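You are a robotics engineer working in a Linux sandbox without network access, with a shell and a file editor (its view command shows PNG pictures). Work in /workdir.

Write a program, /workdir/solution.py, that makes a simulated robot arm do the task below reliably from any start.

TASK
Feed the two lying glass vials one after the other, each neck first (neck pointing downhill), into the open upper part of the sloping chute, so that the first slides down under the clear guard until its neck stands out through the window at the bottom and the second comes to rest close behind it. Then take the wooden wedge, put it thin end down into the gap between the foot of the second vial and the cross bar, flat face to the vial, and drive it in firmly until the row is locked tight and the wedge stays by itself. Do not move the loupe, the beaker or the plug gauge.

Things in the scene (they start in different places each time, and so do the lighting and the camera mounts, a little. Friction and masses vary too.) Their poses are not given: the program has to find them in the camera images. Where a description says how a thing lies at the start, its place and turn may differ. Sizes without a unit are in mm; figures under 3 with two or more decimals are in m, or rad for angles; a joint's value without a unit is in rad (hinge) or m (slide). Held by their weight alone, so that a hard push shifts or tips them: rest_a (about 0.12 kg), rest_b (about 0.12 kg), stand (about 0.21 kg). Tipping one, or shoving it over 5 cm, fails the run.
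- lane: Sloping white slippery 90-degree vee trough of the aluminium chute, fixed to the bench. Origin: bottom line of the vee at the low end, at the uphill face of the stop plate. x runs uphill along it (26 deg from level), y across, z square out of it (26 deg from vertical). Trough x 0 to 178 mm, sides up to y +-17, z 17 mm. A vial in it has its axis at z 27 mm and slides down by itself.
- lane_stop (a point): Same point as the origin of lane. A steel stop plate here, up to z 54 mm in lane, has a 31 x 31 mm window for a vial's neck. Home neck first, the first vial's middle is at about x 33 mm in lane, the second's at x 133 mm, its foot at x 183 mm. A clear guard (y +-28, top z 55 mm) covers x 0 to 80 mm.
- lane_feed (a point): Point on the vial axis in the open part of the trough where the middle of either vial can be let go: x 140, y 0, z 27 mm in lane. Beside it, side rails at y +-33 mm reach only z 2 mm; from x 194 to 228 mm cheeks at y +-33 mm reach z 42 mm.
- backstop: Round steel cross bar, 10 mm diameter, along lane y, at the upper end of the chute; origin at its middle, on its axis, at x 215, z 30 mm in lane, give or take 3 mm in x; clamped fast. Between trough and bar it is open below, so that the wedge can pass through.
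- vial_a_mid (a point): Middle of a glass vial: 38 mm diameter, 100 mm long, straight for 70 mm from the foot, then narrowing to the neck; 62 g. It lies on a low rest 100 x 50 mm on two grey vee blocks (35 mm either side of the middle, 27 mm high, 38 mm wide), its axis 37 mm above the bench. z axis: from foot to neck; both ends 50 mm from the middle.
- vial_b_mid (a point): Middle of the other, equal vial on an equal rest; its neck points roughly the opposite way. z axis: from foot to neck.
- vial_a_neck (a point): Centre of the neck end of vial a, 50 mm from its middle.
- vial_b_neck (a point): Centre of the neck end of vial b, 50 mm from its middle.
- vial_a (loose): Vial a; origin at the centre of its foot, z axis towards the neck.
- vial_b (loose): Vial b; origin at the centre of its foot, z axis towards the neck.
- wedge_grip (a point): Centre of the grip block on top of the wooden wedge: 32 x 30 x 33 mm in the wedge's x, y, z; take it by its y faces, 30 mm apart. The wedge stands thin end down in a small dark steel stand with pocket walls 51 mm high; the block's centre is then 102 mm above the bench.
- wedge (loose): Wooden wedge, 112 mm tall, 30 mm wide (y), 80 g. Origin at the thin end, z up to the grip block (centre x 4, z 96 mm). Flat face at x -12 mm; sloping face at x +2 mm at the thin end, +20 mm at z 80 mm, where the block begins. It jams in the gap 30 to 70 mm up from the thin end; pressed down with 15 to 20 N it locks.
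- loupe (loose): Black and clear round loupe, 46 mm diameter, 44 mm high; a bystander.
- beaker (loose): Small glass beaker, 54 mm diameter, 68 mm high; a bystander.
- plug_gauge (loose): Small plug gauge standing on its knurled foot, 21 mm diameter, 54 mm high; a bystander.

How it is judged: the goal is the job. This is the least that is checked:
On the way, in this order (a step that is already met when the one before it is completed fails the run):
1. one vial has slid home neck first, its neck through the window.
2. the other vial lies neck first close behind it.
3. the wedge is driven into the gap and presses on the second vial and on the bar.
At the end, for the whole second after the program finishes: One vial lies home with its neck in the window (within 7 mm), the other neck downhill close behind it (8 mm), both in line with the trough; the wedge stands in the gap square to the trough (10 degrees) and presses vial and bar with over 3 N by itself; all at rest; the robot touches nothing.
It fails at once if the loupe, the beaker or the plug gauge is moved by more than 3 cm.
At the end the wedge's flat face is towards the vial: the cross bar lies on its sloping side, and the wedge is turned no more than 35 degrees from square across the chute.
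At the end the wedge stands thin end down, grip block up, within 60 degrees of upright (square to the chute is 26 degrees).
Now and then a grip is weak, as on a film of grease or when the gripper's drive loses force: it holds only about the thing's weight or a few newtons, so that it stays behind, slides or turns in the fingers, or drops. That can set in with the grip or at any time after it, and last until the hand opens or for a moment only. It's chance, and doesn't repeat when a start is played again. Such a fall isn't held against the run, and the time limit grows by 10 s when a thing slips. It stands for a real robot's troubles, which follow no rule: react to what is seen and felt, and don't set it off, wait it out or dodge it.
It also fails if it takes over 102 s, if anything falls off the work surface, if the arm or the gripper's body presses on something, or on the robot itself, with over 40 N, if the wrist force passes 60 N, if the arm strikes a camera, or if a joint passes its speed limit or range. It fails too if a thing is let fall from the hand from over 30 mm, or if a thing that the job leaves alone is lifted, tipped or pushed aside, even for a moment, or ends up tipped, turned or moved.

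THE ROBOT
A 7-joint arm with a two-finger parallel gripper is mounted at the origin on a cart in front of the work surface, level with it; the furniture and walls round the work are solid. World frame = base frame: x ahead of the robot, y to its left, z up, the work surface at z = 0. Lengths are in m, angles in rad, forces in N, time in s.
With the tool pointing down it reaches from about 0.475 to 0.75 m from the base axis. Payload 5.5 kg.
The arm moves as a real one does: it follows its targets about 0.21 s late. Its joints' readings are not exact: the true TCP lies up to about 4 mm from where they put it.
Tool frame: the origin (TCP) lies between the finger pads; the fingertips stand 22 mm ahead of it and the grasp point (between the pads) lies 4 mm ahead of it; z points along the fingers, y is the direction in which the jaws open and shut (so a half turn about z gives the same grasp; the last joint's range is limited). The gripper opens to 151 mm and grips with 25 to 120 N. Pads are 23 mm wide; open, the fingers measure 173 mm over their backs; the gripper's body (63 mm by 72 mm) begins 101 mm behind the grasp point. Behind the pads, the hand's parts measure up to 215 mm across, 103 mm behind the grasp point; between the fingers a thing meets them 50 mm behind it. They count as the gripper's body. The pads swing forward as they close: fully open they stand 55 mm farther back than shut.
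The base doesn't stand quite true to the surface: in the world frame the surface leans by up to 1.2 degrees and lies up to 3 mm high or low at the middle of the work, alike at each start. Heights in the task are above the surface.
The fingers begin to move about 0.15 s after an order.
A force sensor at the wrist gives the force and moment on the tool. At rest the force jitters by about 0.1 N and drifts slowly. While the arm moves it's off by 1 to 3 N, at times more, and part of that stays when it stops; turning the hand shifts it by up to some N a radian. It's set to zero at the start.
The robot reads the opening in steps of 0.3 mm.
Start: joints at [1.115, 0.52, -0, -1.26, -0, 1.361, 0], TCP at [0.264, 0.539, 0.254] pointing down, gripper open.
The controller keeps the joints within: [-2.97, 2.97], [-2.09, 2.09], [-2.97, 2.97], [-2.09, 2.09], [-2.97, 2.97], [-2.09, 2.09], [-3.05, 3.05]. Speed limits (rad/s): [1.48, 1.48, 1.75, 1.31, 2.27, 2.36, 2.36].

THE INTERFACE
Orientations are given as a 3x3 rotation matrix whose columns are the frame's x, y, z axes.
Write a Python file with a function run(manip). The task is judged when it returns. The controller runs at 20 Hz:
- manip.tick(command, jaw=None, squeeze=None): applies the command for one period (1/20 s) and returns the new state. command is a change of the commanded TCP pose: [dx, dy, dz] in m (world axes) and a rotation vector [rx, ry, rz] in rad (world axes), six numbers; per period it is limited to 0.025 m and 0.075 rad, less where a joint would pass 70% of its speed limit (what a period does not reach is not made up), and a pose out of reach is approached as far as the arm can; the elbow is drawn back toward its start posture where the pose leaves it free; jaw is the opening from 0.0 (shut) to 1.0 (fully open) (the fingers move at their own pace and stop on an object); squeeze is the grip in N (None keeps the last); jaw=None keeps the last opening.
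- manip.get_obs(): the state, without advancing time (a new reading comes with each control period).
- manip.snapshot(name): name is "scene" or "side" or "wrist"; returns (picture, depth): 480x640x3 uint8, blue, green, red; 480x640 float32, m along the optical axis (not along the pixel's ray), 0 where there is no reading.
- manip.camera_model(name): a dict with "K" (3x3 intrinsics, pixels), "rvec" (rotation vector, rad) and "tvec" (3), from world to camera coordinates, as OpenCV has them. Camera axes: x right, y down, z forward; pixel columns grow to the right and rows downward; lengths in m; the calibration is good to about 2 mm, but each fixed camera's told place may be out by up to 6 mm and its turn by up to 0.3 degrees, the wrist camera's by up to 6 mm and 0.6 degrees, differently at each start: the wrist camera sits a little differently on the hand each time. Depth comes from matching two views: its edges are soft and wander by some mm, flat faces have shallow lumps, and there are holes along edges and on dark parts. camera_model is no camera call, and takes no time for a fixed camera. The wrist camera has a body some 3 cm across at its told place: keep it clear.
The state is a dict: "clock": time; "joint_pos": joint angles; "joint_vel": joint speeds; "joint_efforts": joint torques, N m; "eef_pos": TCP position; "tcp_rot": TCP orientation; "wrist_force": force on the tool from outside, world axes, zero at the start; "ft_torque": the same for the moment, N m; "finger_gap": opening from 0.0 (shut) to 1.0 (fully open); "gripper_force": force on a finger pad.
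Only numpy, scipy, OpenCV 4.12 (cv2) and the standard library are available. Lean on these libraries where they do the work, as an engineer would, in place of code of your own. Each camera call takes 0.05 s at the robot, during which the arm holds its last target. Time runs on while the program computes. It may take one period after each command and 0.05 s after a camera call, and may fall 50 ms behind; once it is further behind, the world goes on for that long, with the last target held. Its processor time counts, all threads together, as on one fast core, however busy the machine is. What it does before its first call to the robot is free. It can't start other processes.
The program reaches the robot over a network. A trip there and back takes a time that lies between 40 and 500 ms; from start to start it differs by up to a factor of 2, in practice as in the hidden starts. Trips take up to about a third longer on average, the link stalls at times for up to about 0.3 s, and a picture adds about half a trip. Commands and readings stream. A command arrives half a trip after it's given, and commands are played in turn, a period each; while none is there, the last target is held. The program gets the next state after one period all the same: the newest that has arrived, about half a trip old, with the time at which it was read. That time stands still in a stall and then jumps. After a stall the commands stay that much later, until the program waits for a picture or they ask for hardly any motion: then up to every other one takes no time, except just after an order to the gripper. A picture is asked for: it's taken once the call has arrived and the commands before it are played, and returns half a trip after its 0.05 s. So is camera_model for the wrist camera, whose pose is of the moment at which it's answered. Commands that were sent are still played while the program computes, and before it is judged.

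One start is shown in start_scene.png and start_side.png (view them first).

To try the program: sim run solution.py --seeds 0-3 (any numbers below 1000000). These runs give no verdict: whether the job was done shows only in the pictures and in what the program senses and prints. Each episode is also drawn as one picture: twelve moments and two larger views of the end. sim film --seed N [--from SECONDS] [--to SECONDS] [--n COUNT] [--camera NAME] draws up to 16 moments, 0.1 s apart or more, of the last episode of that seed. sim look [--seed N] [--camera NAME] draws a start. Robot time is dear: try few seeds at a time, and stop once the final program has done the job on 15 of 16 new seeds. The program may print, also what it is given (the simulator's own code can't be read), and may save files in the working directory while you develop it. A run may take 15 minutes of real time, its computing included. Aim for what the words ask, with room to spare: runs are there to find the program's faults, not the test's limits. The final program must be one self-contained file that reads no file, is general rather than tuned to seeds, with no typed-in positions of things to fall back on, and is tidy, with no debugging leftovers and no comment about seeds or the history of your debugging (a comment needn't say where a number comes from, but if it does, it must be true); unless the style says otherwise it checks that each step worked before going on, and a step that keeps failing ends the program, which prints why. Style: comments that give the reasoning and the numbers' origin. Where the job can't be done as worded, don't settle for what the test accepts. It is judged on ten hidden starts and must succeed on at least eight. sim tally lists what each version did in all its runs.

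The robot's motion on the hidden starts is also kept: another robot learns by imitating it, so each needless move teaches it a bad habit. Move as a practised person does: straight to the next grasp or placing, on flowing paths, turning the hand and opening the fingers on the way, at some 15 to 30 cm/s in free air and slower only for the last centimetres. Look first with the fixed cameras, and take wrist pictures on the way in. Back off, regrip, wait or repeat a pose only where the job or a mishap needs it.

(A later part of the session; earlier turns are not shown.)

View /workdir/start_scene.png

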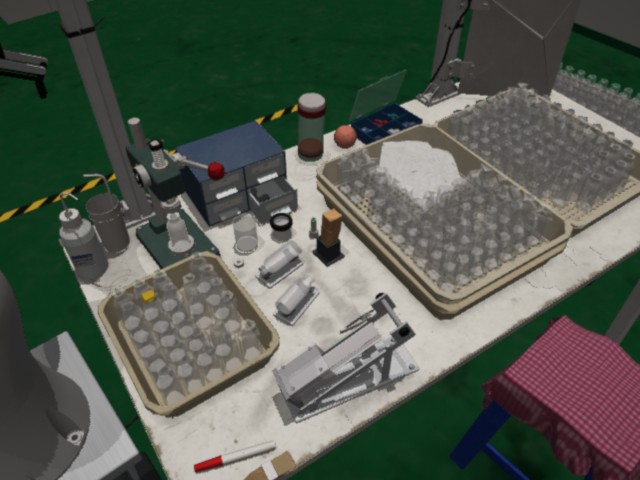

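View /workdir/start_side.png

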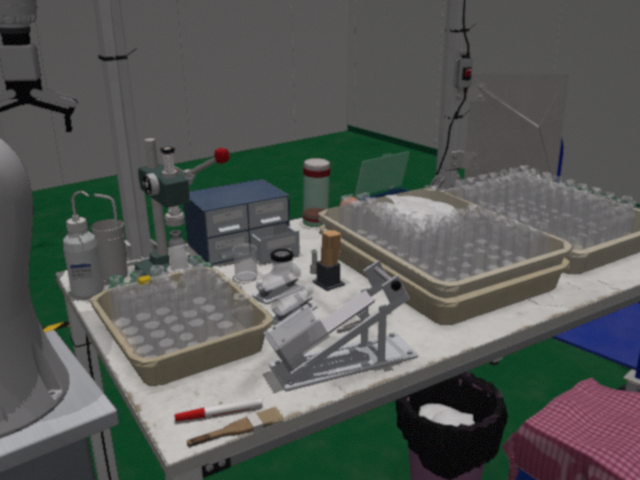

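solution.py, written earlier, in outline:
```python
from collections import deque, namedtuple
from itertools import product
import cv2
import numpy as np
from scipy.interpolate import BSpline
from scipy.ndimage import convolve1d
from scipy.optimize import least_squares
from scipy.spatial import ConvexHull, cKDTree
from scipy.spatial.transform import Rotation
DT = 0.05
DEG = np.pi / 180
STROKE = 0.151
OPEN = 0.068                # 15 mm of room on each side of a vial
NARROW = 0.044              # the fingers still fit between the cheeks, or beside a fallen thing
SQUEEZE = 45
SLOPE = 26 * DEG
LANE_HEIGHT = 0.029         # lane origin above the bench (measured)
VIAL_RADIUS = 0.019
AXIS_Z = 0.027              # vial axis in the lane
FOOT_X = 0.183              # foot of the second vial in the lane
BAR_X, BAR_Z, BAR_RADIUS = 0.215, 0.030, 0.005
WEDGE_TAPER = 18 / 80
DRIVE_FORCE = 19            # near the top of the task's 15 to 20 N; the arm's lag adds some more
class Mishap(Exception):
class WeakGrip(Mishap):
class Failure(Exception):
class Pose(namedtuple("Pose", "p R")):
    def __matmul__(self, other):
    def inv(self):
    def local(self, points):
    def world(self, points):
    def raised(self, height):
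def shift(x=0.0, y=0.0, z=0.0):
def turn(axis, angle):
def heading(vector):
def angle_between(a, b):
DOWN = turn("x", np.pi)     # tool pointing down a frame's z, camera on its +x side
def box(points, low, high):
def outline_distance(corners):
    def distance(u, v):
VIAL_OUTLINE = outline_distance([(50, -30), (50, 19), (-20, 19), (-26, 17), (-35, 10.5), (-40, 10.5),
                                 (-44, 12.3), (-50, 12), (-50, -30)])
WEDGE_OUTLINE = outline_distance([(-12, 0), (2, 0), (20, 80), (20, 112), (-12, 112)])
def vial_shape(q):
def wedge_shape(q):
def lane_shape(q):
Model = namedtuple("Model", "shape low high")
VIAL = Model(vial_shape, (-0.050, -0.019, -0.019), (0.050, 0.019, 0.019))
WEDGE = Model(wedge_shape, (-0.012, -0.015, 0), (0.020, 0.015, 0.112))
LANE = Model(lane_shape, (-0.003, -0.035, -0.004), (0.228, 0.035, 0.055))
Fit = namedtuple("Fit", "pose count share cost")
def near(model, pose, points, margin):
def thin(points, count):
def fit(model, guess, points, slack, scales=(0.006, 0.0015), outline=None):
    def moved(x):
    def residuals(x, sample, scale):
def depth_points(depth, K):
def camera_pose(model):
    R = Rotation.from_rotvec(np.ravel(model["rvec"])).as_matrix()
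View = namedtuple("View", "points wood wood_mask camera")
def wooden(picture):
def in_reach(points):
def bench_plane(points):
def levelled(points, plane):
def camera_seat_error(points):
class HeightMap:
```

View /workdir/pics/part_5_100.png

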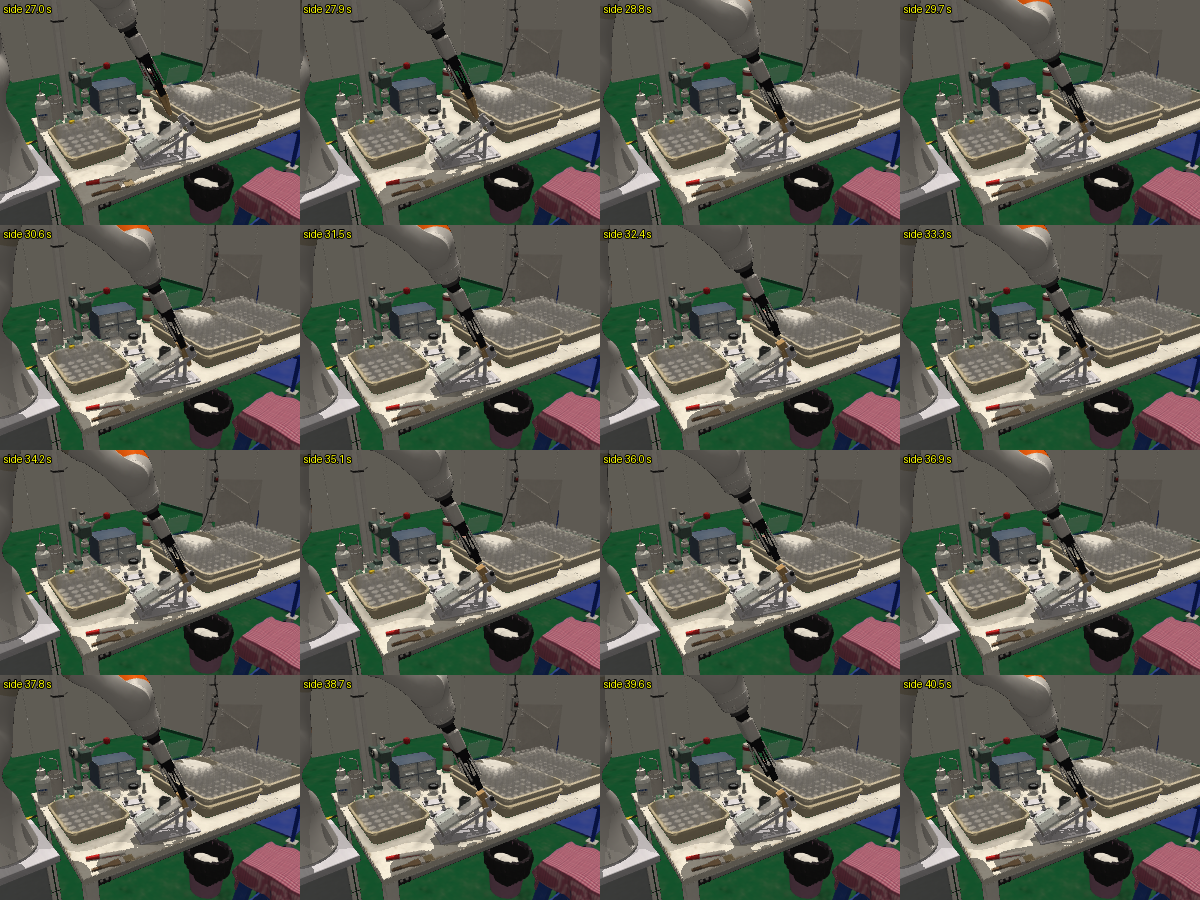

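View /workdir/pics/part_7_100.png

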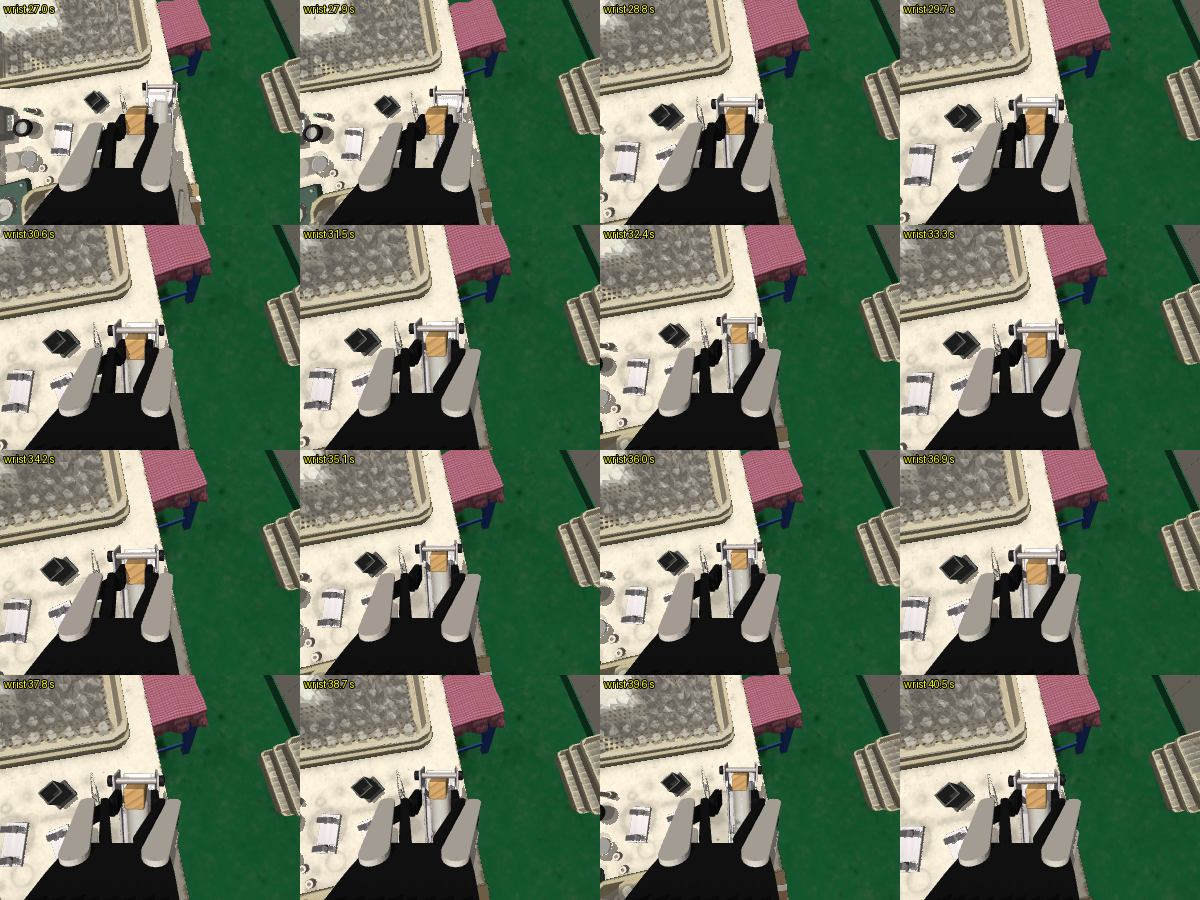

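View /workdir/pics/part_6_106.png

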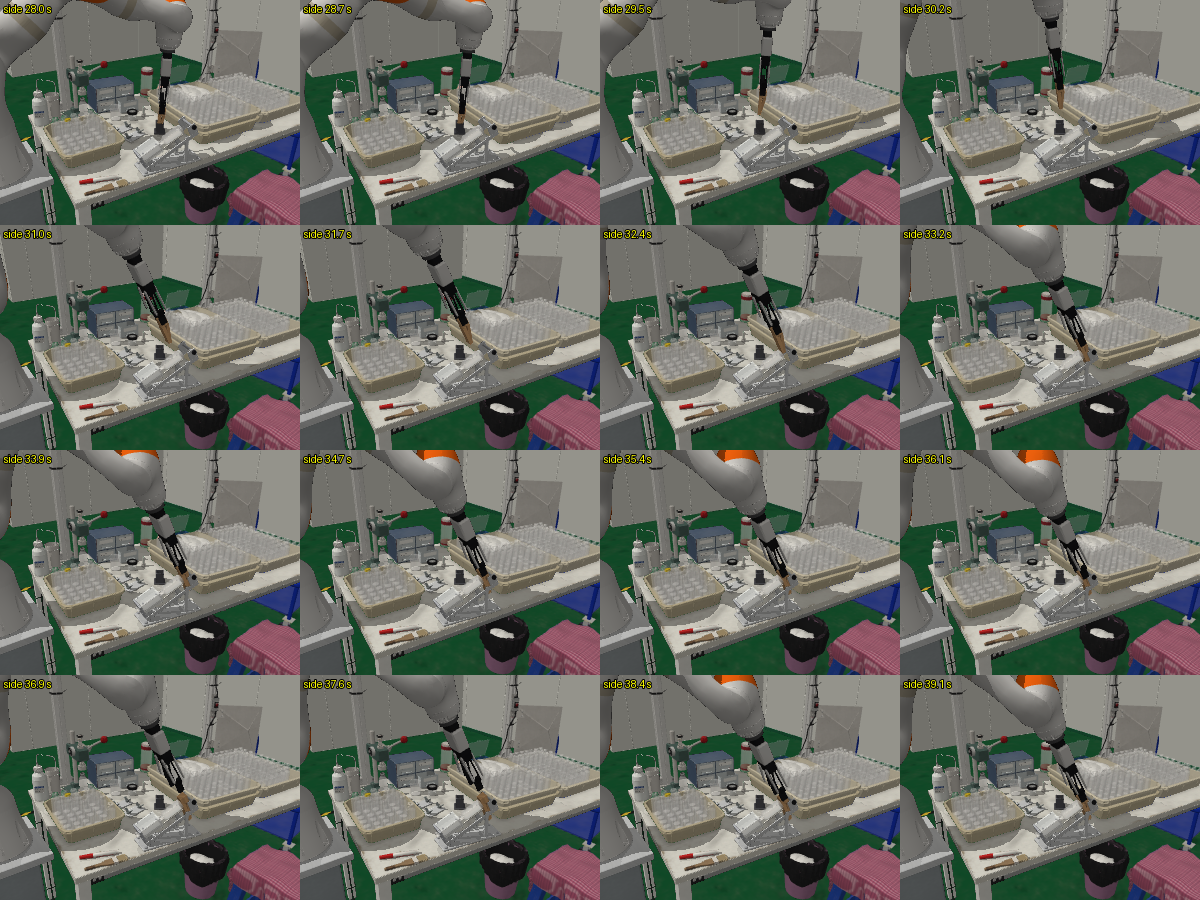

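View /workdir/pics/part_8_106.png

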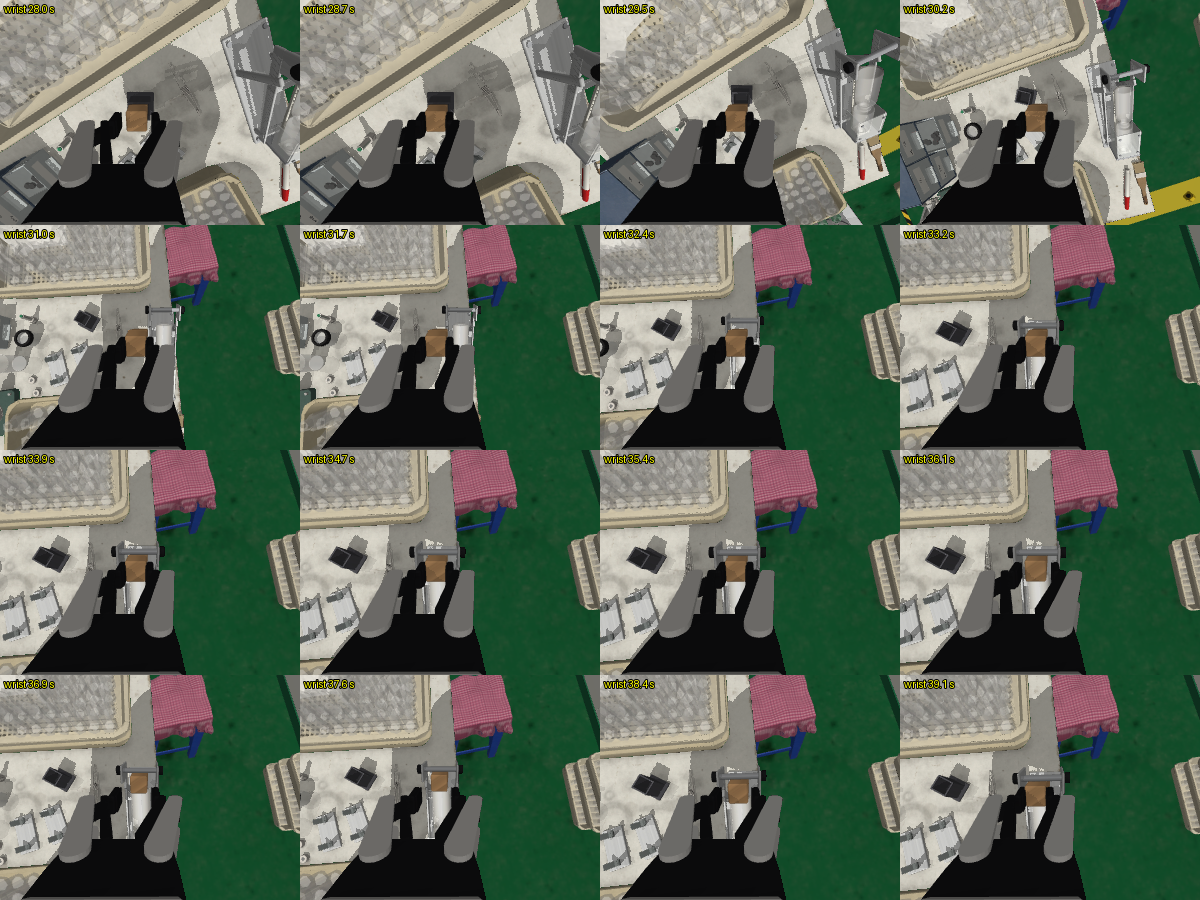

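```bash
cd /workdir && cat > sk.py <<'E'

_ws=Job.wedge_skew
def _skew(s):
    a=_ws(s);print('   skew',np.degrees(Rotation.from_matrix(s.lane.R.T@s.wedge.R).as_rotvec()).round(1),'in lane',(s.lane.local(s.wedge.p)*1e3).round(1));return a
Job.wedge_skew=_skew
_dr=Job.drive
def _drive(s,h,f):
    r=_dr(s,h,f);print('   tips',(s.lane.local(s.arm.target.world([0,0,0.02]))*1e3).round(1),'actual',(s.lane.local(s.arm.pose.world([0,0,0.02]))*1e3).round(1),'hold',(h.p*1e3).round(1));return r
Job.drive=_drive
E
python3 mkdev.py sk.py && sim run dev.py --seeds 100,106 2>&1 | grep -v 'grasp roll\|seat err'
```

```text
seed 100: ran (36.93 s, 0.93 s of it while the program computed)
  peaks (forces smoothed over 0.04 s; joint_speed as a share of its limit): {'wrist_N': 22.69, 'joint_speed': 0.62}
  printed:
    tag -0.51639
    0.00 feed_vial
    5.58 grip
       gap 35.3 force 44.6
    11.01 release
    11.36 feed_vial
    14.31 open_trough
        free
    15.85 grip
       gap 35.6 force 45.0
       17.31 WEAK True 11.7 [591.  -1. 127.]
       17.44 WEAK False 32.1 [587. -22. 151.]
    19.87 release
    20.22 pick_wedge
    21.77 open_trough
        second vial
    23.72 grip
       gap 27.8 force 44.6
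    24.16 bring_wedge
       24.47 WEAK True 4.6 [ 669. -116.  118.]
    24.5 s: the grip is weak
    24.47 put_back
    24.77 release
       24.81 WEAK False 3.4 [ 669. -116.  132.]
    25.11 pick_wedge
    26.22 open_trough
        second vial
    28.17 grip
       gap 27.8 force 44.9
    28.67 bring_wedge
       31.12 fit wedge 1735 1.0 [ 574.4 -251.3  165.6] d [0.  0.1 0. ] [ 0.1  0.5 -0. ] yaw -16 c 25
    32.55 drive
       34.06 driven True [-4.9  0.7 19.3] depth [-2.5  0.2 -5.4] seat [195.5   0.3 -41.9]
       tips [195.9   0.8  44.9] actual [196.2   0.6  46.7] hold [3.00e+00 1.00e-01 1.14e+02]
    34.06 release
       35.30 fit wedge 1213 1.0 [ 621.9 -311.2   72.4] d [1.7 2.5 2.3] [ 0.7 -0.9  0.8] yaw -15 c 31
       skew [ 0.7 -0.9  0.8] in lane [194.5   3.2 -46.7]
    done: the row is locked
seed 106: stopped at 30.57 s: the force at the wrist passed 60 N (30.57 s, 0.81 s of it while the program computed)
  peaks (forces smoothed over 0.04 s; joint_speed as a share of its limit): {'wrist_N': 64.31, 'joint_speed': 0.62}
  printed:
    tag -0.51886
    0.00 feed_vial
    6.68 grip
       gap 35.3 force 45.3
    12.33 release
    12.79 feed_vial
    16.13 open_trough
        free
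    17.81 grip
       gap 35.6 force 45.5
    22.36 release
    22.71 pick_wedge
    24.32 open_trough
        second vial
    26.23 grip
       gap 27.8 force 45.0
    26.73 bring_wedge
       29.33 fit wedge 1797 1.0 [ 572.1 -280.4  165.7] d [ 0.8  0.  -0.3] [ 0.  -0.2 -0.1] yaw -9 c 24
seed 100 drawn, picture: /workdir/pics/film_67_100.png
seed 106 drawn, picture: /workdir/pics/film_67_106.png
2 run
```

```bash
cd /workdir && ls data | grep -- '-0.51886'; cat sv.py; sim film --seed 106 --from 29.4 --to 30.57 --n 12 --camera wrist;  sim film --seed 106 --from 29.4 --to 30.57 --n 12 --camera side
```

View /workdir/pics/film_67_106.png

```text
p_-0.51886_00.pkl
p_-0.51886_01.pkl
p_-0.51886_02.pkl
p_-0.51886_03.pkl
p_-0.51886_04.pkl
p_-0.51886_05.pkl
p_-0.51886_06.pkl
p_-0.51886_07.pkl
p_-0.51886_08.pkl
import pickle,sys,numpy as np,cv2
import glob;d={'snaps':[pickle.load(open(f,'rb')) for f in sorted(glob.glob(f'data/p_{sys.argv[1]}_*.pkl'))]}
ims=[]
for n,(im,dep),o in d['snaps']:
    if n=='wrist' or len(sys.argv)>2: im=im.copy();cv2.putText(im,'%.1f'%o['clock'],(5,20),0,.7,(0,255,255),2);ims.append(im)
if len(sys.argv)>2: ims=ims[int(sys.argv[2]):][:9]
while len(ims)%3: ims.append(ims[0]*0)
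cv2.imwrite('pics/w.png',np.vstack([np.hstack(ims[i:i+3]) for i in range(0,len(ims),3)]))
picture: /workdir/pics/part_9_106.png
picture: /workdir/pics/part_10_106.png
```

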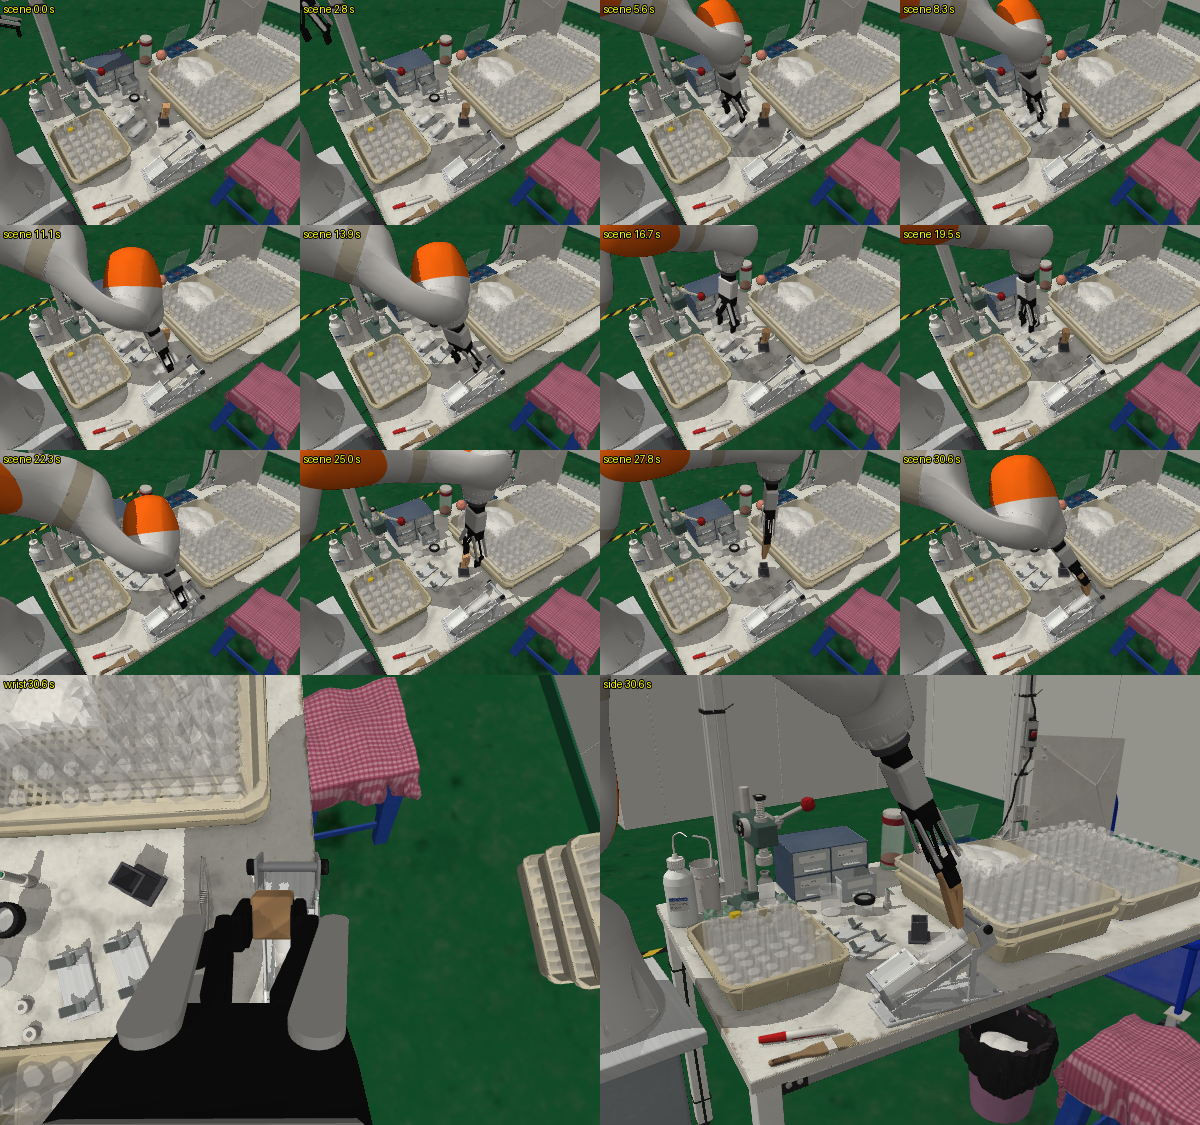

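```bash
cd /workdir && cat > rp.py <<'E'
import pickle,glob,sys,numpy as np,cv2
from solution import *
import solution as S
np.set_printoptions(suppress=True,precision=1)
def mount(tag):
    L=pickle.load(open(f'data/r_{tag}.pkl','rb'));o=pickle.load(open(f'data/p_{tag}_00.pkl','rb'))[2]
    return Pose(o['eef_pos'],o['tcp_rot']).inv()@camera_pose(L['wrist']),L
for t in ('-0.51639','-0.53005','-0.51742'):
    m,L=mount(t);print((m.p*1e3),np.degrees(Rotation.from_matrix(m.R).as_rotvec()),L['wrist']['K'][0])
class M:
    def __init__(s,p): s.p=p
    def snapshot(s,n): return s.p[1]
    def get_obs(s): return s.p[2]
class A(Arm):
    def settle(s,d): pass
tag='-0.51886'
P=[pickle.load(open(f,'rb')) for f in sorted(glob.glob(f'data/p_{tag}_*.pkl'))]
print([(p[0],round(p[2]['clock'],1)) for p in P])
j=Job.__new__(Job);j.wrist_K=L['wrist']['K'];j.wrist_mount=m;j.mount_checked=False
def view(i):
    j.manip=M(P[i]);j.arm=A(j.manip);return j.wrist_view()
view(1);v=view(8)
j.lane=j.arm.pose@TOP_HOLD.inv()@shift(-.18,-.045,-.065)
seen=seen_hold(WEDGE,j.arm.pose,TOP_HOLD,v.points[v.wood])
pts=without(WEDGE,j.arm.pose@seen.inv(),v.points)
of=S.fit
def f(model,g,p,*a,**k):
    r=of(model,g,p,*a,**k);print(model.shape.__name__,r.count,r.share,(g.inv()@r.pose).p*1e3,np.degrees(Rotation.from_matrix((g.inv()@r.pose).R).as_rotvec()));return r
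S.fit=f
seat=j.find_seat(pts);print(j.lane.local(seat.p)*1e3)
q=j.lane.local(v.points)*1e3
im=np.full((800,1400,3),255,np.uint8)
k=(abs(q[:,1])<8)
for x,y,z in q[k]: cv2.circle(im,(int(x*5+50),int(400-z*5)),1,(0,0,0))
for x in (83,183,210): cv2.line(im,(x*5+50,0),(x*5+50,800),(0,0,255))
for x,y,z in q[(q[:,2]>15)&(q[:,2]<60)&(abs(q[:,1])<40)]: cv2.circle(im,(int(x*5+50),int(600-y*5)),1,(int(255-z*4),0,int(z*4)))
cv2.imwrite('pics/q.png',im);cv2.imwrite('pics/w.png',P[8][1][0])
E
python3 rp.py
```

View /workdir/pics/q.png

View /workdir/pics/part_10_106.png

View /workdir/pics/part_9_106.png

```text
[  80.7   20.  -201.1] [-13.8 -13.8  89.2] [330.8   0.  326.2]
[  80.7   20.  -201.1] [-13.8 -13.8  89.2] [330.8   0.  326.2]
[  80.7   20.  -201.1] [-13.8 -13.8  89.2] [330.8   0.  326.2]
[('scene', 0.3), ('wrist', 5.6), ('wrist', 11.1), ('wrist', 16.4), ('scene', 16.8), ('wrist', 21.2), ('wrist', 24.6), ('scene', 24.9), ('wrist', 29.7)]
lane_shape 591 0.31007345225603355 [-0.4  0.3 -0.2] [ 0.1  0.  -0.1]
vial_shape 1155 0.9880239520958084 [ 0.7 -0.4  0.1] [-0.  -0.  -0.1]
[195.7  -0.4 -39.1]
```

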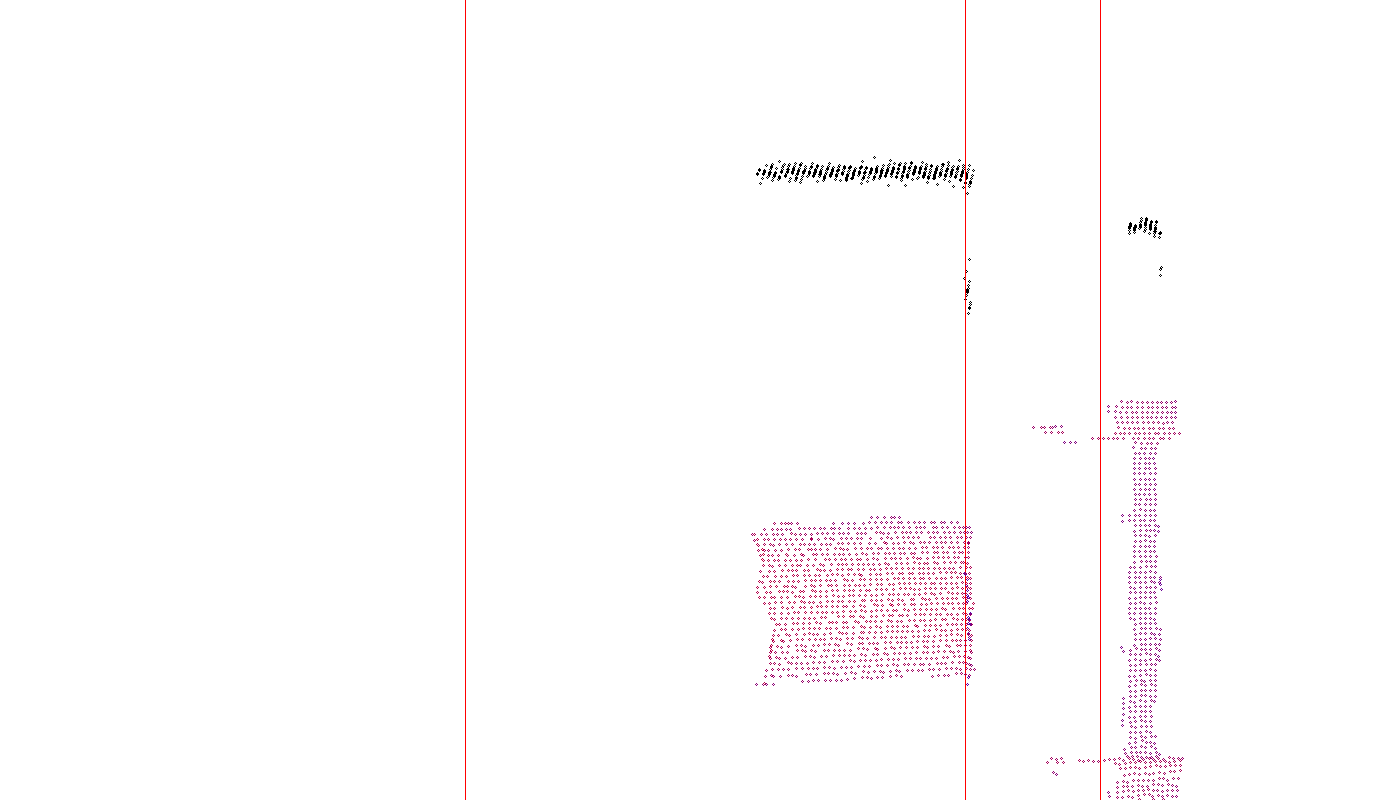

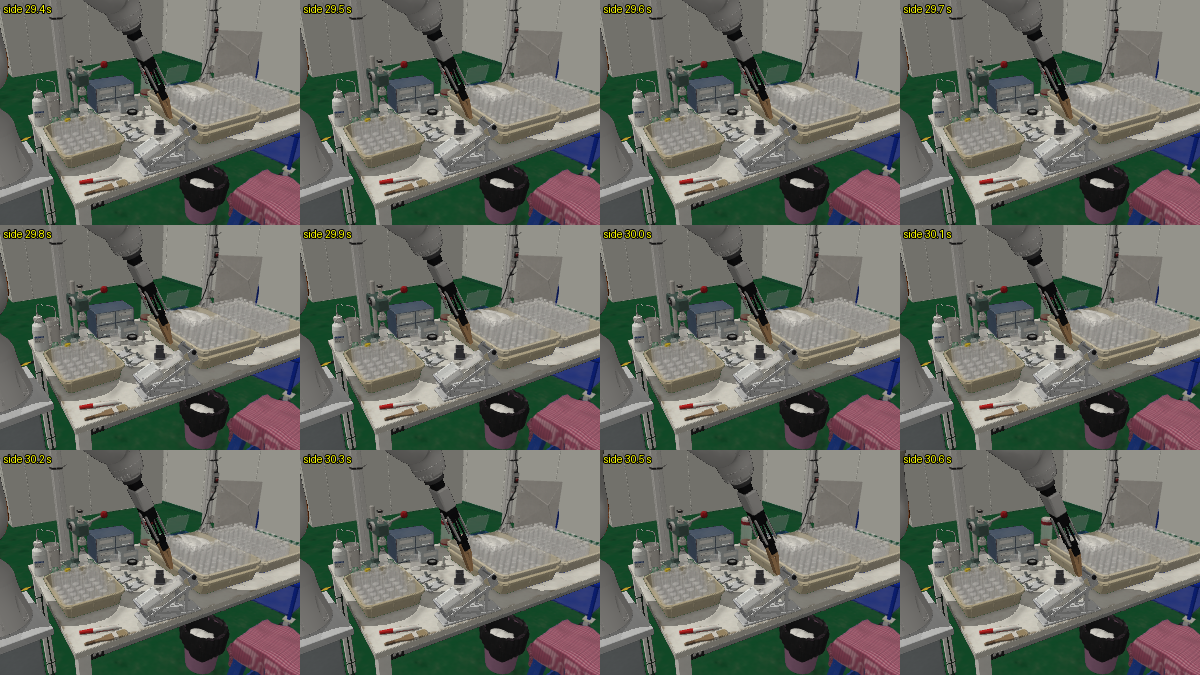

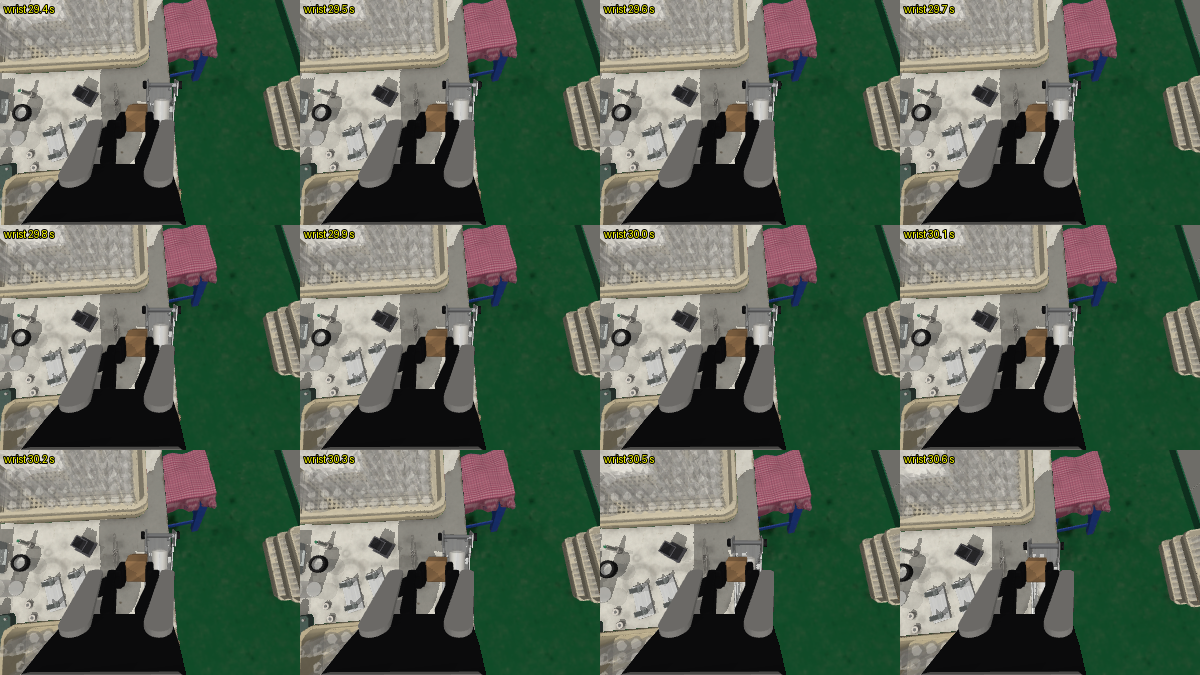

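```bash
cd /workdir && cat > tp.py <<'E'
import pickle,glob,sys,numpy as np
from solution import *
np.set_printoptions(suppress=True,precision=1)
for tag,t0,t1,sz in (('-0.51639',31.12,32.55,-41.9),('-0.52048',28.13,29.63,-38.6),('-0.50023',28.57,30.15,-33.5)):
    L=pickle.load(open(f'data/r_{tag}.pkl','rb'));o0=pickle.load(open(f'data/p_{tag}_00.pkl','rb'))[2]
    T=Pose(np.array(o0['eef_pos']),np.array(o0['tcp_rot']));rows=[]
    for c,jaw,o in L['ticks']:
        T=Pose(T.p+c[:3],Rotation.from_rotvec(c[3:]).as_matrix()@T.R)
        if t0<o['clock']<=t1+.006: rows.append((o['clock'],T,Pose(o['eef_pos'],o['tcp_rot']),o['wrist_force']))
    seat=rows[-1][1]@TOP_HOLD.inv()@shift(-.00035,0,-.012)
    print(tag)
    for t,T,P,f in rows: print('%.2f'%t,seat.local((T@TOP_HOLD.inv()).p)*1e3+[0,0,sz],seat.local((P@TOP_HOLD.inv()).p)*1e3+[0,0,sz],f)
E
python3 tp.py
```

```text
-0.51639
31.50 [-14.5  45.3  65.2] [-14.7  45.6  65.1] [ 0.   0.1 -0.9]
31.55 [-14.   44.3  65.1] [-14.7  45.6  65.2] [-0.3 -0.1 -0.9]
31.59 [-12.9  41.7  65. ] [-14.7  45.5  65.2] [-0.1  0.2 -0.4]
31.66 [-10.7  37.   64.7] [-14.7  45.5  65.2] [-0.6  0.2 -0.5]
31.71 [-7.4 29.8 63.8] [-14.6  45.4  65.2] [-0.2  0.2 -0.6]
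31.74 [-3.4 21.  61.6] [-14.6  45.2  65.1] [-0.2  0.5 -1.2]
31.79 [ 0.4 12.5 57. ] [-14.3  44.5  65.1] [-0.2  1.  -0.9]
31.86 [ 3.3  5.9 49.3] [-13.2  42.2  65. ] [-0.4  1.8 -0.9]
31.90 [ 4.9  1.9 38.8] [-11.9  39.5  64.7] [-0.5  2.1 -1. ]
31.96 [ 5.1  0.3 26.7] [-9.3 34.1 63.7] [-0.3  1.  -0.2]
32.01 [ 4.6 -0.1 14.6] [-6.4 28.1 61.8] [-0.9 -0.4  0.9]
32.06 [ 3.8 -0.   3.9] [-3.4 21.8 58.4] [-0.9 -0.6  0.7]
32.11 [ 2.9 -0.  -5. ] [-0.6 16.  53. ] [-0.9 -0.4  1.1]
32.16 [  2.2  -0.  -12.1] [ 1.5 11.1 45.8] [-1.9 -0.6  0.8]
32.21 [  1.7  -0.  -17.6] [ 2.9  7.5 37. ] [-1.6 -1.  -0.1]
32.24 [  1.2  -0.  -21.8] [ 3.4  5.7 30.6] [-0.6 -1.2 -0.3]
32.30 [  0.9  -0.  -25.1] [ 3.6  3.5 19.3] [-0.2 -0.9 -1. ]
32.36 [  0.6  -0.  -27.4] [3.3 2.2 8.6] [-0.5 -0.6 -1.2]
32.40 [  0.5  -0.  -28.8] [3.  1.5 1.8] [ 0.4 -0.7 -1.2]
32.46 [  0.4  -0.  -29.6] [ 2.4  1.  -6.5] [ 0.3 -0.9 -1.9]
32.51 [  0.4  -0.  -29.8] [  1.9   0.6 -12.4] [-0.  -0.5 -1.2]
32.55 [  0.3   0.  -29.9] [  1.5   0.5 -16.5] [-0.3 -0.3 -1.4]
-0.52048
28.13 [-16.1  46.9  64.8] [-15.6  52.3  64. ] [-0.9 -0.8 -0.8]
28.57 [-16.   46.7  64.8] [-16.2  47.   64.8] [-0.2 -0.1 -0.8]
28.62 [-15.6  45.7  64.8] [-16.2  46.9  64.8] [-0.2 -0.  -0.7]
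28.68 [-14.4  43.2  64.7] [-16.2  46.9  64.8] [-0.1 -0.1 -0.8]
28.73 [-12.3  38.4  64.4] [-16.2  46.9  64.8] [-0.2  0.2 -0.9]
28.77 [-9.  31.2 63.7] [-16.2  46.9  64.8] [-0.2  0.1 -0.9]
28.82 [-4.9 22.3 61.8] [-16.1  46.7  64.8] [-0.5  0.2 -0.7]
28.88 [-0.9 13.6 57.6] [-15.8  45.9  64.7] [-0.5  0.9 -1.4]
28.93 [ 2.2  6.6 50.4] [-15.2  44.7  64.7] [-0.7  1.5 -0.9]
28.98 [ 4.   2.3 40.3] [-13.8  41.6  64.4] [-1.   1.9 -1.1]
29.03 [ 4.5  0.5 28.5] [-11.7  37.2  63.9] [-1.1  1.7 -0.7]
29.08 [ 4.1  0.1 16.6] [-8.9 31.5 62.6] [-1.1  0.8  0.2]
29.13 [3.4 0.  6.1] [-5.8 25.1 60.1] [-1.4  0.4  0.7]
29.18 [ 2.7  0.  -2.6] [-3.2 19.8 56.6] [-1.3  0.2  1. ]
29.23 [ 2.1  0.  -9.5] [-0.2 13.3 49.5] [-0.8 -0.6  0.2]
29.28 [  1.5   0.  -14.9] [ 1.6  9.2 41.8] [ 0.5 -0.6  1.1]
29.33 [  1.1   0.  -19. ] [ 2.7  6.1 33. ] [-0.3 -0.6 -0.5]
29.38 [  0.8   0.  -22.1] [ 3.2  4.  23.8] [ 0.3 -1.  -1.1]
29.43 [  0.6   0.  -24.3] [ 3.2  2.7 14.7] [ 0.4 -0.7 -1.9]
29.48 [  0.5   0.  -25.6] [3.  2.  7.7] [ 0.9 -0.9 -1.6]
29.53 [  0.4   0.  -26.3] [ 2.5  1.3 -0.9] [ 0.6 -0.4 -2.3]
29.57 [  0.4   0.  -26.6] [ 2.1  0.9 -6.2] [ 0.1 -0.2 -1.4]
29.63 [  0.4  -0.  -26.6] [  1.6   0.6 -12.3] [-0.1 -0.2 -2.2]
-0.50023
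29.10 [-15.2  44.6  64.6] [-15.4  44.9  64.6] [ 0.2  0.3 -0.8]
29.14 [-14.8  43.6  64.6] [-15.4  44.9  64.6] [ 0.1 -0.  -0.8]
29.20 [-13.6  41.1  64.5] [-15.4  44.9  64.6] [ 0.3  0.2 -0.9]
29.23 [-11.4  36.4  64.3] [-15.4  44.9  64.6] [-0.1 -0.2 -0.6]
29.23 [-8.1 29.3 63.5] [-15.4  44.9  64.6] [-0.1 -0.2 -0.6]
29.35 [-4.1 20.7 61.3] [-15.3  44.7  64.6] [-0.   0.5 -0.7]
29.40 [-0.2 12.3 56.7] [-15.1  44.1  64.6] [-0.2  0.2 -0.9]
29.44 [ 2.7  5.8 49.1] [-14.7  43.4  64.6] [-0.1  0.1 -0.8]
29.50 [ 4.2  2.  38.8] [-14.1  42.1  64.5] [-0.6  1.2 -0.9]
29.55 [ 4.5  0.4 27.3] [-13.   39.7  64.3] [-0.2  1.2 -0.9]
29.60 [ 4.   0.  16.1] [-11.   35.8  63.8] [-0.8  1.4 -0.4]
29.65 [3.2 0.  6.5] [-8.4 30.5 62.6] [-0.   0.5  0.1]
29.70 [ 2.5  0.  -1.3] [-5.4 24.3 60.1] [-0.3  0.1  1.3]
29.75 [ 1.9  0.  -7.4] [-2.4 18.2 55.8] [-0.2 -0.5  1.4]
29.75 [  1.4   0.  -12.1] [-2.4 18.2 55.8] [-0.2 -0.5  1.4]
29.75 [  1.    0.  -15.7] [-2.4 18.2 55.8] [-0.2 -0.5  1.4]
29.75 [  0.7   0.  -18.3] [-2.4 18.2 55.8] [-0.2 -0.5  1.4]
29.75 [  0.5   0.  -20. ] [-2.4 18.2 55.8] [-0.2 -0.5  1.4]
29.99 [  0.4   0.  -21. ] [ 2.9  2.6 17.2] [ 0.9 -0.2 -1.7]
30.05 [  0.4   0.  -21.4] [ 2.6  1.7 10.2] [ 0.5  0.  -1.8]
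30.10 [  0.4   0.  -21.5] [2.5 1.1 6.1] [-0.  -0.4 -0.8]
30.15 [  0.4  -0.  -21.5] [2.5 0.7 2.7] [-0.4 -0.6 -0.2]
```

```bash
cd /workdir && cat > tp2.py <<'E'
import pickle,glob,sys,numpy as np
from solution import *
np.set_printoptions(suppress=True,precision=1,linewidth=200)
for tag in sys.argv[1:]:
    L=pickle.load(open(f'data/r_{tag}.pkl','rb'));o0=pickle.load(open(f'data/p_{tag}_00.pkl','rb'))[2]
    T=Pose(np.array(o0['eef_pos']),np.array(o0['tcp_rot']));rows=[]
    for c,jaw,o in L['ticks']:
        T=Pose(T.p+c[:3],Rotation.from_rotvec(c[3:]).as_matrix()@T.R)
        rows.append((o['clock'],T,Pose(o['eef_pos'],o['tcp_rot']),jaw,o))
    print(tag);held=False
    for i,(t,T,P,jaw,o) in enumerate(rows):
        if jaw is None: continue
        if jaw==0: kind='grip';held=True
        elif held: kind='rel ';held=False
        else: continue
        def at(seq,hs):
            out=[]
            for h in hs:
                q=np.array([np.r_[T.local(r[2].p)*1e3,Rotation.from_matrix(T.R.T@r[2].R).magnitude()/DEG] for r in seq]);k=np.argmax(-q[:,2]>h)
                k=max(k,1);w=np.clip((h+q[k-1,2])/(q[k-1,2]-q[k,2]+1e-9),0,1);v=q[k-1]*(1-w)+q[k]*w
                out.append('%d:(%5.1f %5.1f %4.1fd)'%(h,v[0],v[1],v[3]))
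            return ' '.join(out)
        print(' %.1f'%t,kind,'in',at(rows[i+6:max(i-60,0):-1],(10,20,35)),' out',at(rows[i+6:i+70],(15,30,50)))
E
python3 tp2.py -0.51639 -0.52048 -0.50023 -0.51166 -0.51796 -0.53005
```

```text
-0.51639
 5.6 grip in 10:(  0.2   0.0  0.1d) 20:(  0.5  -0.0  0.1d) 35:(  1.0  -0.1  0.2d)  out 15:( -0.1  -0.1  0.0d) 30:(  0.1  -0.2  0.0d) 50:(  0.5  -0.0  0.4d)
 11.1 rel  in 10:(  1.8   1.0  0.1d) 20:(  3.5   2.8  0.1d) 35:(  6.6   8.6  0.2d)  out 15:(  3.1   0.4  0.2d) 30:(  6.2   2.4  1.3d) 50:( 12.6  16.5  9.6d)
 15.9 grip in 10:(  0.1  -0.1  0.0d) 20:(  0.2  -0.1  0.0d) 35:(  0.5  -0.2  0.1d)  out 15:( -0.1   0.1  0.0d) 30:(  0.1   0.1  0.0d) 50:(  0.4   0.6  0.1d)
 19.9 rel  in 10:( -1.6  -1.0  0.1d) 20:( -3.1  -2.8  0.1d) 35:( -6.1  -8.5  0.3d)  out 15:( -2.5  -0.3  0.1d) 30:( -3.9  -2.3  0.5d) 50:( -0.2 -14.5  2.6d)
 23.8 grip in 10:( -1.2   0.7  0.6d) 20:( -3.2   2.0  1.4d) 35:( -8.6   5.3  3.7d)  out 15:( -0.9   0.2  0.0d) 30:( -6.8   3.2  0.0d) 50:(-29.4  16.3  0.0d)
 24.8 rel  in 10:( -4.4   3.4  2.5d) 20:( -9.1   6.2  4.4d) 35:(-24.6  15.3 10.7d)  out 15:( -8.1   4.4  0.0d) 30:(-25.5  14.6  0.0d) 50:(-75.6  42.5  0.0d)
 28.2 grip in 10:( -1.3   0.8  0.0d) 20:( -3.4   2.1  0.1d) 35:( -8.9   5.7  0.2d)  out 15:( -0.8   0.2  0.0d) 30:( -1.4   0.6  0.0d) 50:( -2.2   1.2  0.0d)
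 34.1 rel  in 10:(  2.2   0.2  0.0d) 20:(  3.3   0.4  0.0d) 35:(  4.7  -0.1  0.0d)  out 15:( -0.1  -0.0  0.0d) 30:(  0.2  -0.0  0.0d) 50:(  0.5   0.1  0.0d)
-0.52048
 5.9 grip in 10:(  0.2  -0.1  0.1d) 20:(  0.7  -0.4  0.1d) 35:(  1.6  -1.2  0.2d)  out 15:( -0.1  -0.1  0.0d) 30:(  0.1  -0.1  0.0d) 50:(  0.2   0.1  0.1d)
 10.0 rel  in 10:( -1.8  -1.2  0.0d) 20:( -3.5  -3.2  0.1d) 35:( -6.8  -9.2  0.1d)  out 15:( -2.9  -0.4  0.1d) 30:( -5.8  -4.0  0.4d) 50:( -0.1  -0.0  0.0d)
 13.9 grip in 10:(  0.1  -0.1  0.0d) 20:(  0.3  -0.3  0.0d) 35:(  0.5  -1.0  0.1d)  out 15:( -0.1  -0.0  0.0d) 30:(  0.0   0.0  0.1d) 50:(  0.2   0.4  0.4d)
 19.6 rel  in 10:(  0.7   1.1  0.0d) 20:(  1.4   2.8  0.1d) 35:(  3.0   7.9  0.1d)  out 15:(  1.3   0.3  0.2d) 30:(  2.1   1.5  1.2d) 50:(  0.1   8.8  8.2d)
 24.9 grip in 10:( -0.8   1.2  0.1d) 20:( -1.8   3.2  0.2d) 35:( -4.9   8.6  0.6d)  out 15:( -0.8   0.3  0.0d) 30:( -1.3   0.6  0.0d) 50:( -2.0   1.1  0.0d)
 31.4 rel  in 10:(  2.4   0.2  0.0d) 20:(  3.8   0.4  0.0d) 35:(  5.2  -0.0  0.0d)  out 15:( -0.0  -0.1  0.0d) 30:(  0.2  -0.0  0.0d) 50:(  0.5   0.1  0.0d)
-0.50023
 5.9 grip in 10:( -0.1  -0.1  0.0d) 20:( -0.1  -0.4  0.1d) 35:( -0.3  -1.1  0.2d)  out 15:( -0.1  -0.1  0.0d) 30:(  0.1  -0.1  0.0d) 50:(  0.4  -0.0  0.4d)
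 11.4 rel  in 10:(  1.8   1.0  0.0d) 20:(  3.7   2.9  0.1d) 35:(  7.2   8.7  0.1d)  out 15:(  2.8   0.4  0.2d) 30:(  5.7   2.0  1.4d) 50:( 10.3  14.4 10.0d)
 16.9 grip in 10:(  0.1  -0.3  0.1d) 20:(  0.3  -0.5  0.2d) 35:(  0.5  -1.3  0.4d)  out 15:( -0.2   0.0  0.0d) 30:( -0.0   0.2  0.0d) 50:( -0.2   0.8  0.1d)
 21.1 rel  in 10:( -1.7  -1.0  0.0d) 20:( -3.5  -2.6  0.1d) 35:( -6.5  -7.6  0.2d)  out 15:( -2.7  -0.4  0.1d) 30:( -3.9  -3.3  0.3d) 50:(  4.6 -24.5  2.1d)
 25.2 grip in 10:( -0.4   1.4  0.3d) 20:( -0.9   3.5  0.8d) 35:( -2.5   9.3  2.1d)  out 15:( -0.8   0.1  0.0d) 30:( -1.3   0.0  0.0d) 50:( -1.9   0.1  0.0d)
 33.0 rel  in 10:(  2.1   0.4  0.1d) 20:(  3.2   0.5  0.0d) 35:(  4.5   0.4  0.0d)  out 15:( -0.1  -0.1  0.0d) 30:(  0.2   0.1  0.0d) 50:(  0.4   0.2  0.0d)
-0.51166
 6.1 grip in 10:(  0.1   0.0  0.1d) 20:(  0.3  -0.0  0.2d) 35:(  0.8  -0.2  0.6d)  out 15:( -0.1  -0.2  0.0d) 30:(  0.1  -0.1  0.1d) 50:(  0.4   0.1  0.4d)
 11.8 rel  in 10:(  1.7   1.0  0.0d) 20:(  3.4   2.9  0.0d) 35:(  6.4   8.6  0.0d)  out 15:(  2.8   0.3  0.1d) 30:(  6.0   2.2  1.3d) 50:( 12.6  15.9  9.3d)
 16.5 grip in 10:( -0.1  -0.1  0.0d) 20:( -0.1  -0.3  0.1d) 35:( -0.4  -0.5  0.2d)  out 15:( -0.1   0.1  0.0d) 30:(  0.1   0.1  0.0d) 50:(  0.7   0.4  0.1d)
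 20.5 rel  in 10:( -1.8  -1.2  0.0d) 20:( -3.6  -2.8  0.1d) 35:( -6.7  -7.7  0.2d)  out 15:( -2.8  -0.4  0.1d) 30:( -4.3  -2.9  0.4d) 50:(  1.2 -20.8  2.5d)
 24.8 grip in 10:( -0.6   1.4  0.0d) 20:( -1.5   3.5  0.1d) 35:( -4.0   9.5  0.4d)  out 15:( -0.8   0.2  0.0d) 30:( -1.3   0.3  0.0d) 50:( -1.9   0.6  0.0d)
 30.6 rel  in 10:(  2.1   0.2  0.0d) 20:(  2.8   0.3  0.0d) 35:(  4.1  -0.2  0.0d)  out 15:( -0.1  -0.0  0.0d) 30:(  0.2   0.0  0.0d) 50:(  0.4   0.1  0.0d)
-0.51796
 5.8 grip in 10:(  0.0  -0.1  0.1d) 20:(  0.1  -0.4  0.2d) 35:(  0.1  -1.0  0.4d)  out 15:( -0.1  -0.1  0.0d) 30:(  0.1  -0.2  0.0d) 50:(  0.4   0.1  0.4d)
 11.6 rel  in 10:(  1.8   1.0  0.0d) 20:(  3.6   2.9  0.0d) 35:(  7.0   8.8  0.1d)  out 15:(  2.9   0.4  0.2d) 30:(  5.7   2.4  1.4d) 50:(  9.6  17.0  9.9d)
 16.6 grip in 10:(  0.1  -0.2  0.1d) 20:(  0.3  -0.4  0.3d) 35:(  0.7  -0.8  0.6d)  out 15:( -0.1   0.1  0.0d) 30:(  0.0   0.2  0.0d) 50:(  0.2   0.8  0.1d)
 20.9 rel  in 10:( -1.7  -1.0  0.0d) 20:( -3.5  -2.7  0.1d) 35:( -6.6  -7.8  0.3d)  out 15:( -2.8  -0.3  0.1d) 30:( -3.9  -3.0  0.3d) 50:(  4.8 -22.6  2.1d)
 25.1 grip in 10:( -0.2   1.4  0.5d) 20:( -0.3   3.5  1.1d) 35:( -0.7   9.3  2.9d)  out 15:( -0.7   0.1  0.0d) 30:( -1.2   0.0  0.0d) 50:( -1.9   0.1  0.0d)
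 31.6 rel  in 10:(  2.0   0.4  0.0d) 20:(  2.8   0.4  0.0d) 35:(  3.8   0.0  0.0d)  out 15:( -0.1  -0.1  0.0d) 30:(  0.2   0.1  0.0d) 50:(  0.4   0.2  0.0d)
-0.53005
 6.2 grip in 10:( -0.0  -0.0  0.1d) 20:(  0.0  -0.1  0.1d) 35:(  0.0  -0.3  0.2d)  out 15:( -0.1  -0.1  0.0d) 30:(  0.1  -0.0  0.0d) 50:(  0.0   0.3  0.1d)
 10.3 rel  in 10:( -1.7  -1.0  0.0d) 20:( -3.5  -2.7  0.1d) 35:( -6.7  -7.9  0.2d)  out 15:( -2.8  -0.6  0.1d) 30:( -5.5  -4.3  0.5d) 50:( -0.0  -0.0  0.0d)
 14.0 grip in 10:( -0.0  -0.0  0.0d) 20:(  0.1   0.0  0.0d) 35:(  0.1   0.0  0.1d)  out 15:( -0.1  -0.1  0.0d) 30:(  0.0   0.0  0.1d) 50:(  0.1   0.5  0.4d)
 19.7 rel  in 10:(  0.8   1.0  0.0d) 20:(  1.7   2.8  0.0d) 35:(  3.7   8.0  0.0d)  out 15:(  1.4   0.3  0.1d) 30:(  1.7   1.9  2.4d) 50:(  2.0   4.2  5.9d)
 25.3 grip in 10:( -1.3   0.8  0.3d) 20:( -3.1   2.1  0.8d) 35:( -8.5   5.8  2.2d)  out 15:( -1.0   0.2  0.0d) 30:( -1.6   0.4  0.0d) 50:( -2.6   0.7  0.0d)
 33.8 rel  in 10:(  1.1   0.1  0.0d) 20:(  1.9  -0.0  0.0d) 35:(  3.6  -0.0  0.0d)  out 15:( -0.0  -0.1  0.0d) 30:(  0.2  -0.0  0.0d) 50:(  0.5   0.1  0.0d)
 36.4 grip in 10:(  0.3  -0.4  0.1d) 20:(  0.8  -0.7  0.3d) 35:(  1.6  -1.5  0.8d)  out 15:(  0.0   0.1  0.0d) 30:(  0.0   0.1  0.0d) 50:(  0.0   0.1  0.0d)
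 39.2 rel  in 10:(  2.4   0.2  0.1d) 20:( -0.5   0.9  5.0d) 35:(  0.6   0.3  0.1d)  out 15:( -0.1  -0.1  0.0d) 30:(  0.2  -0.0  0.0d) 50:(  0.5   0.1  0.0d)
```

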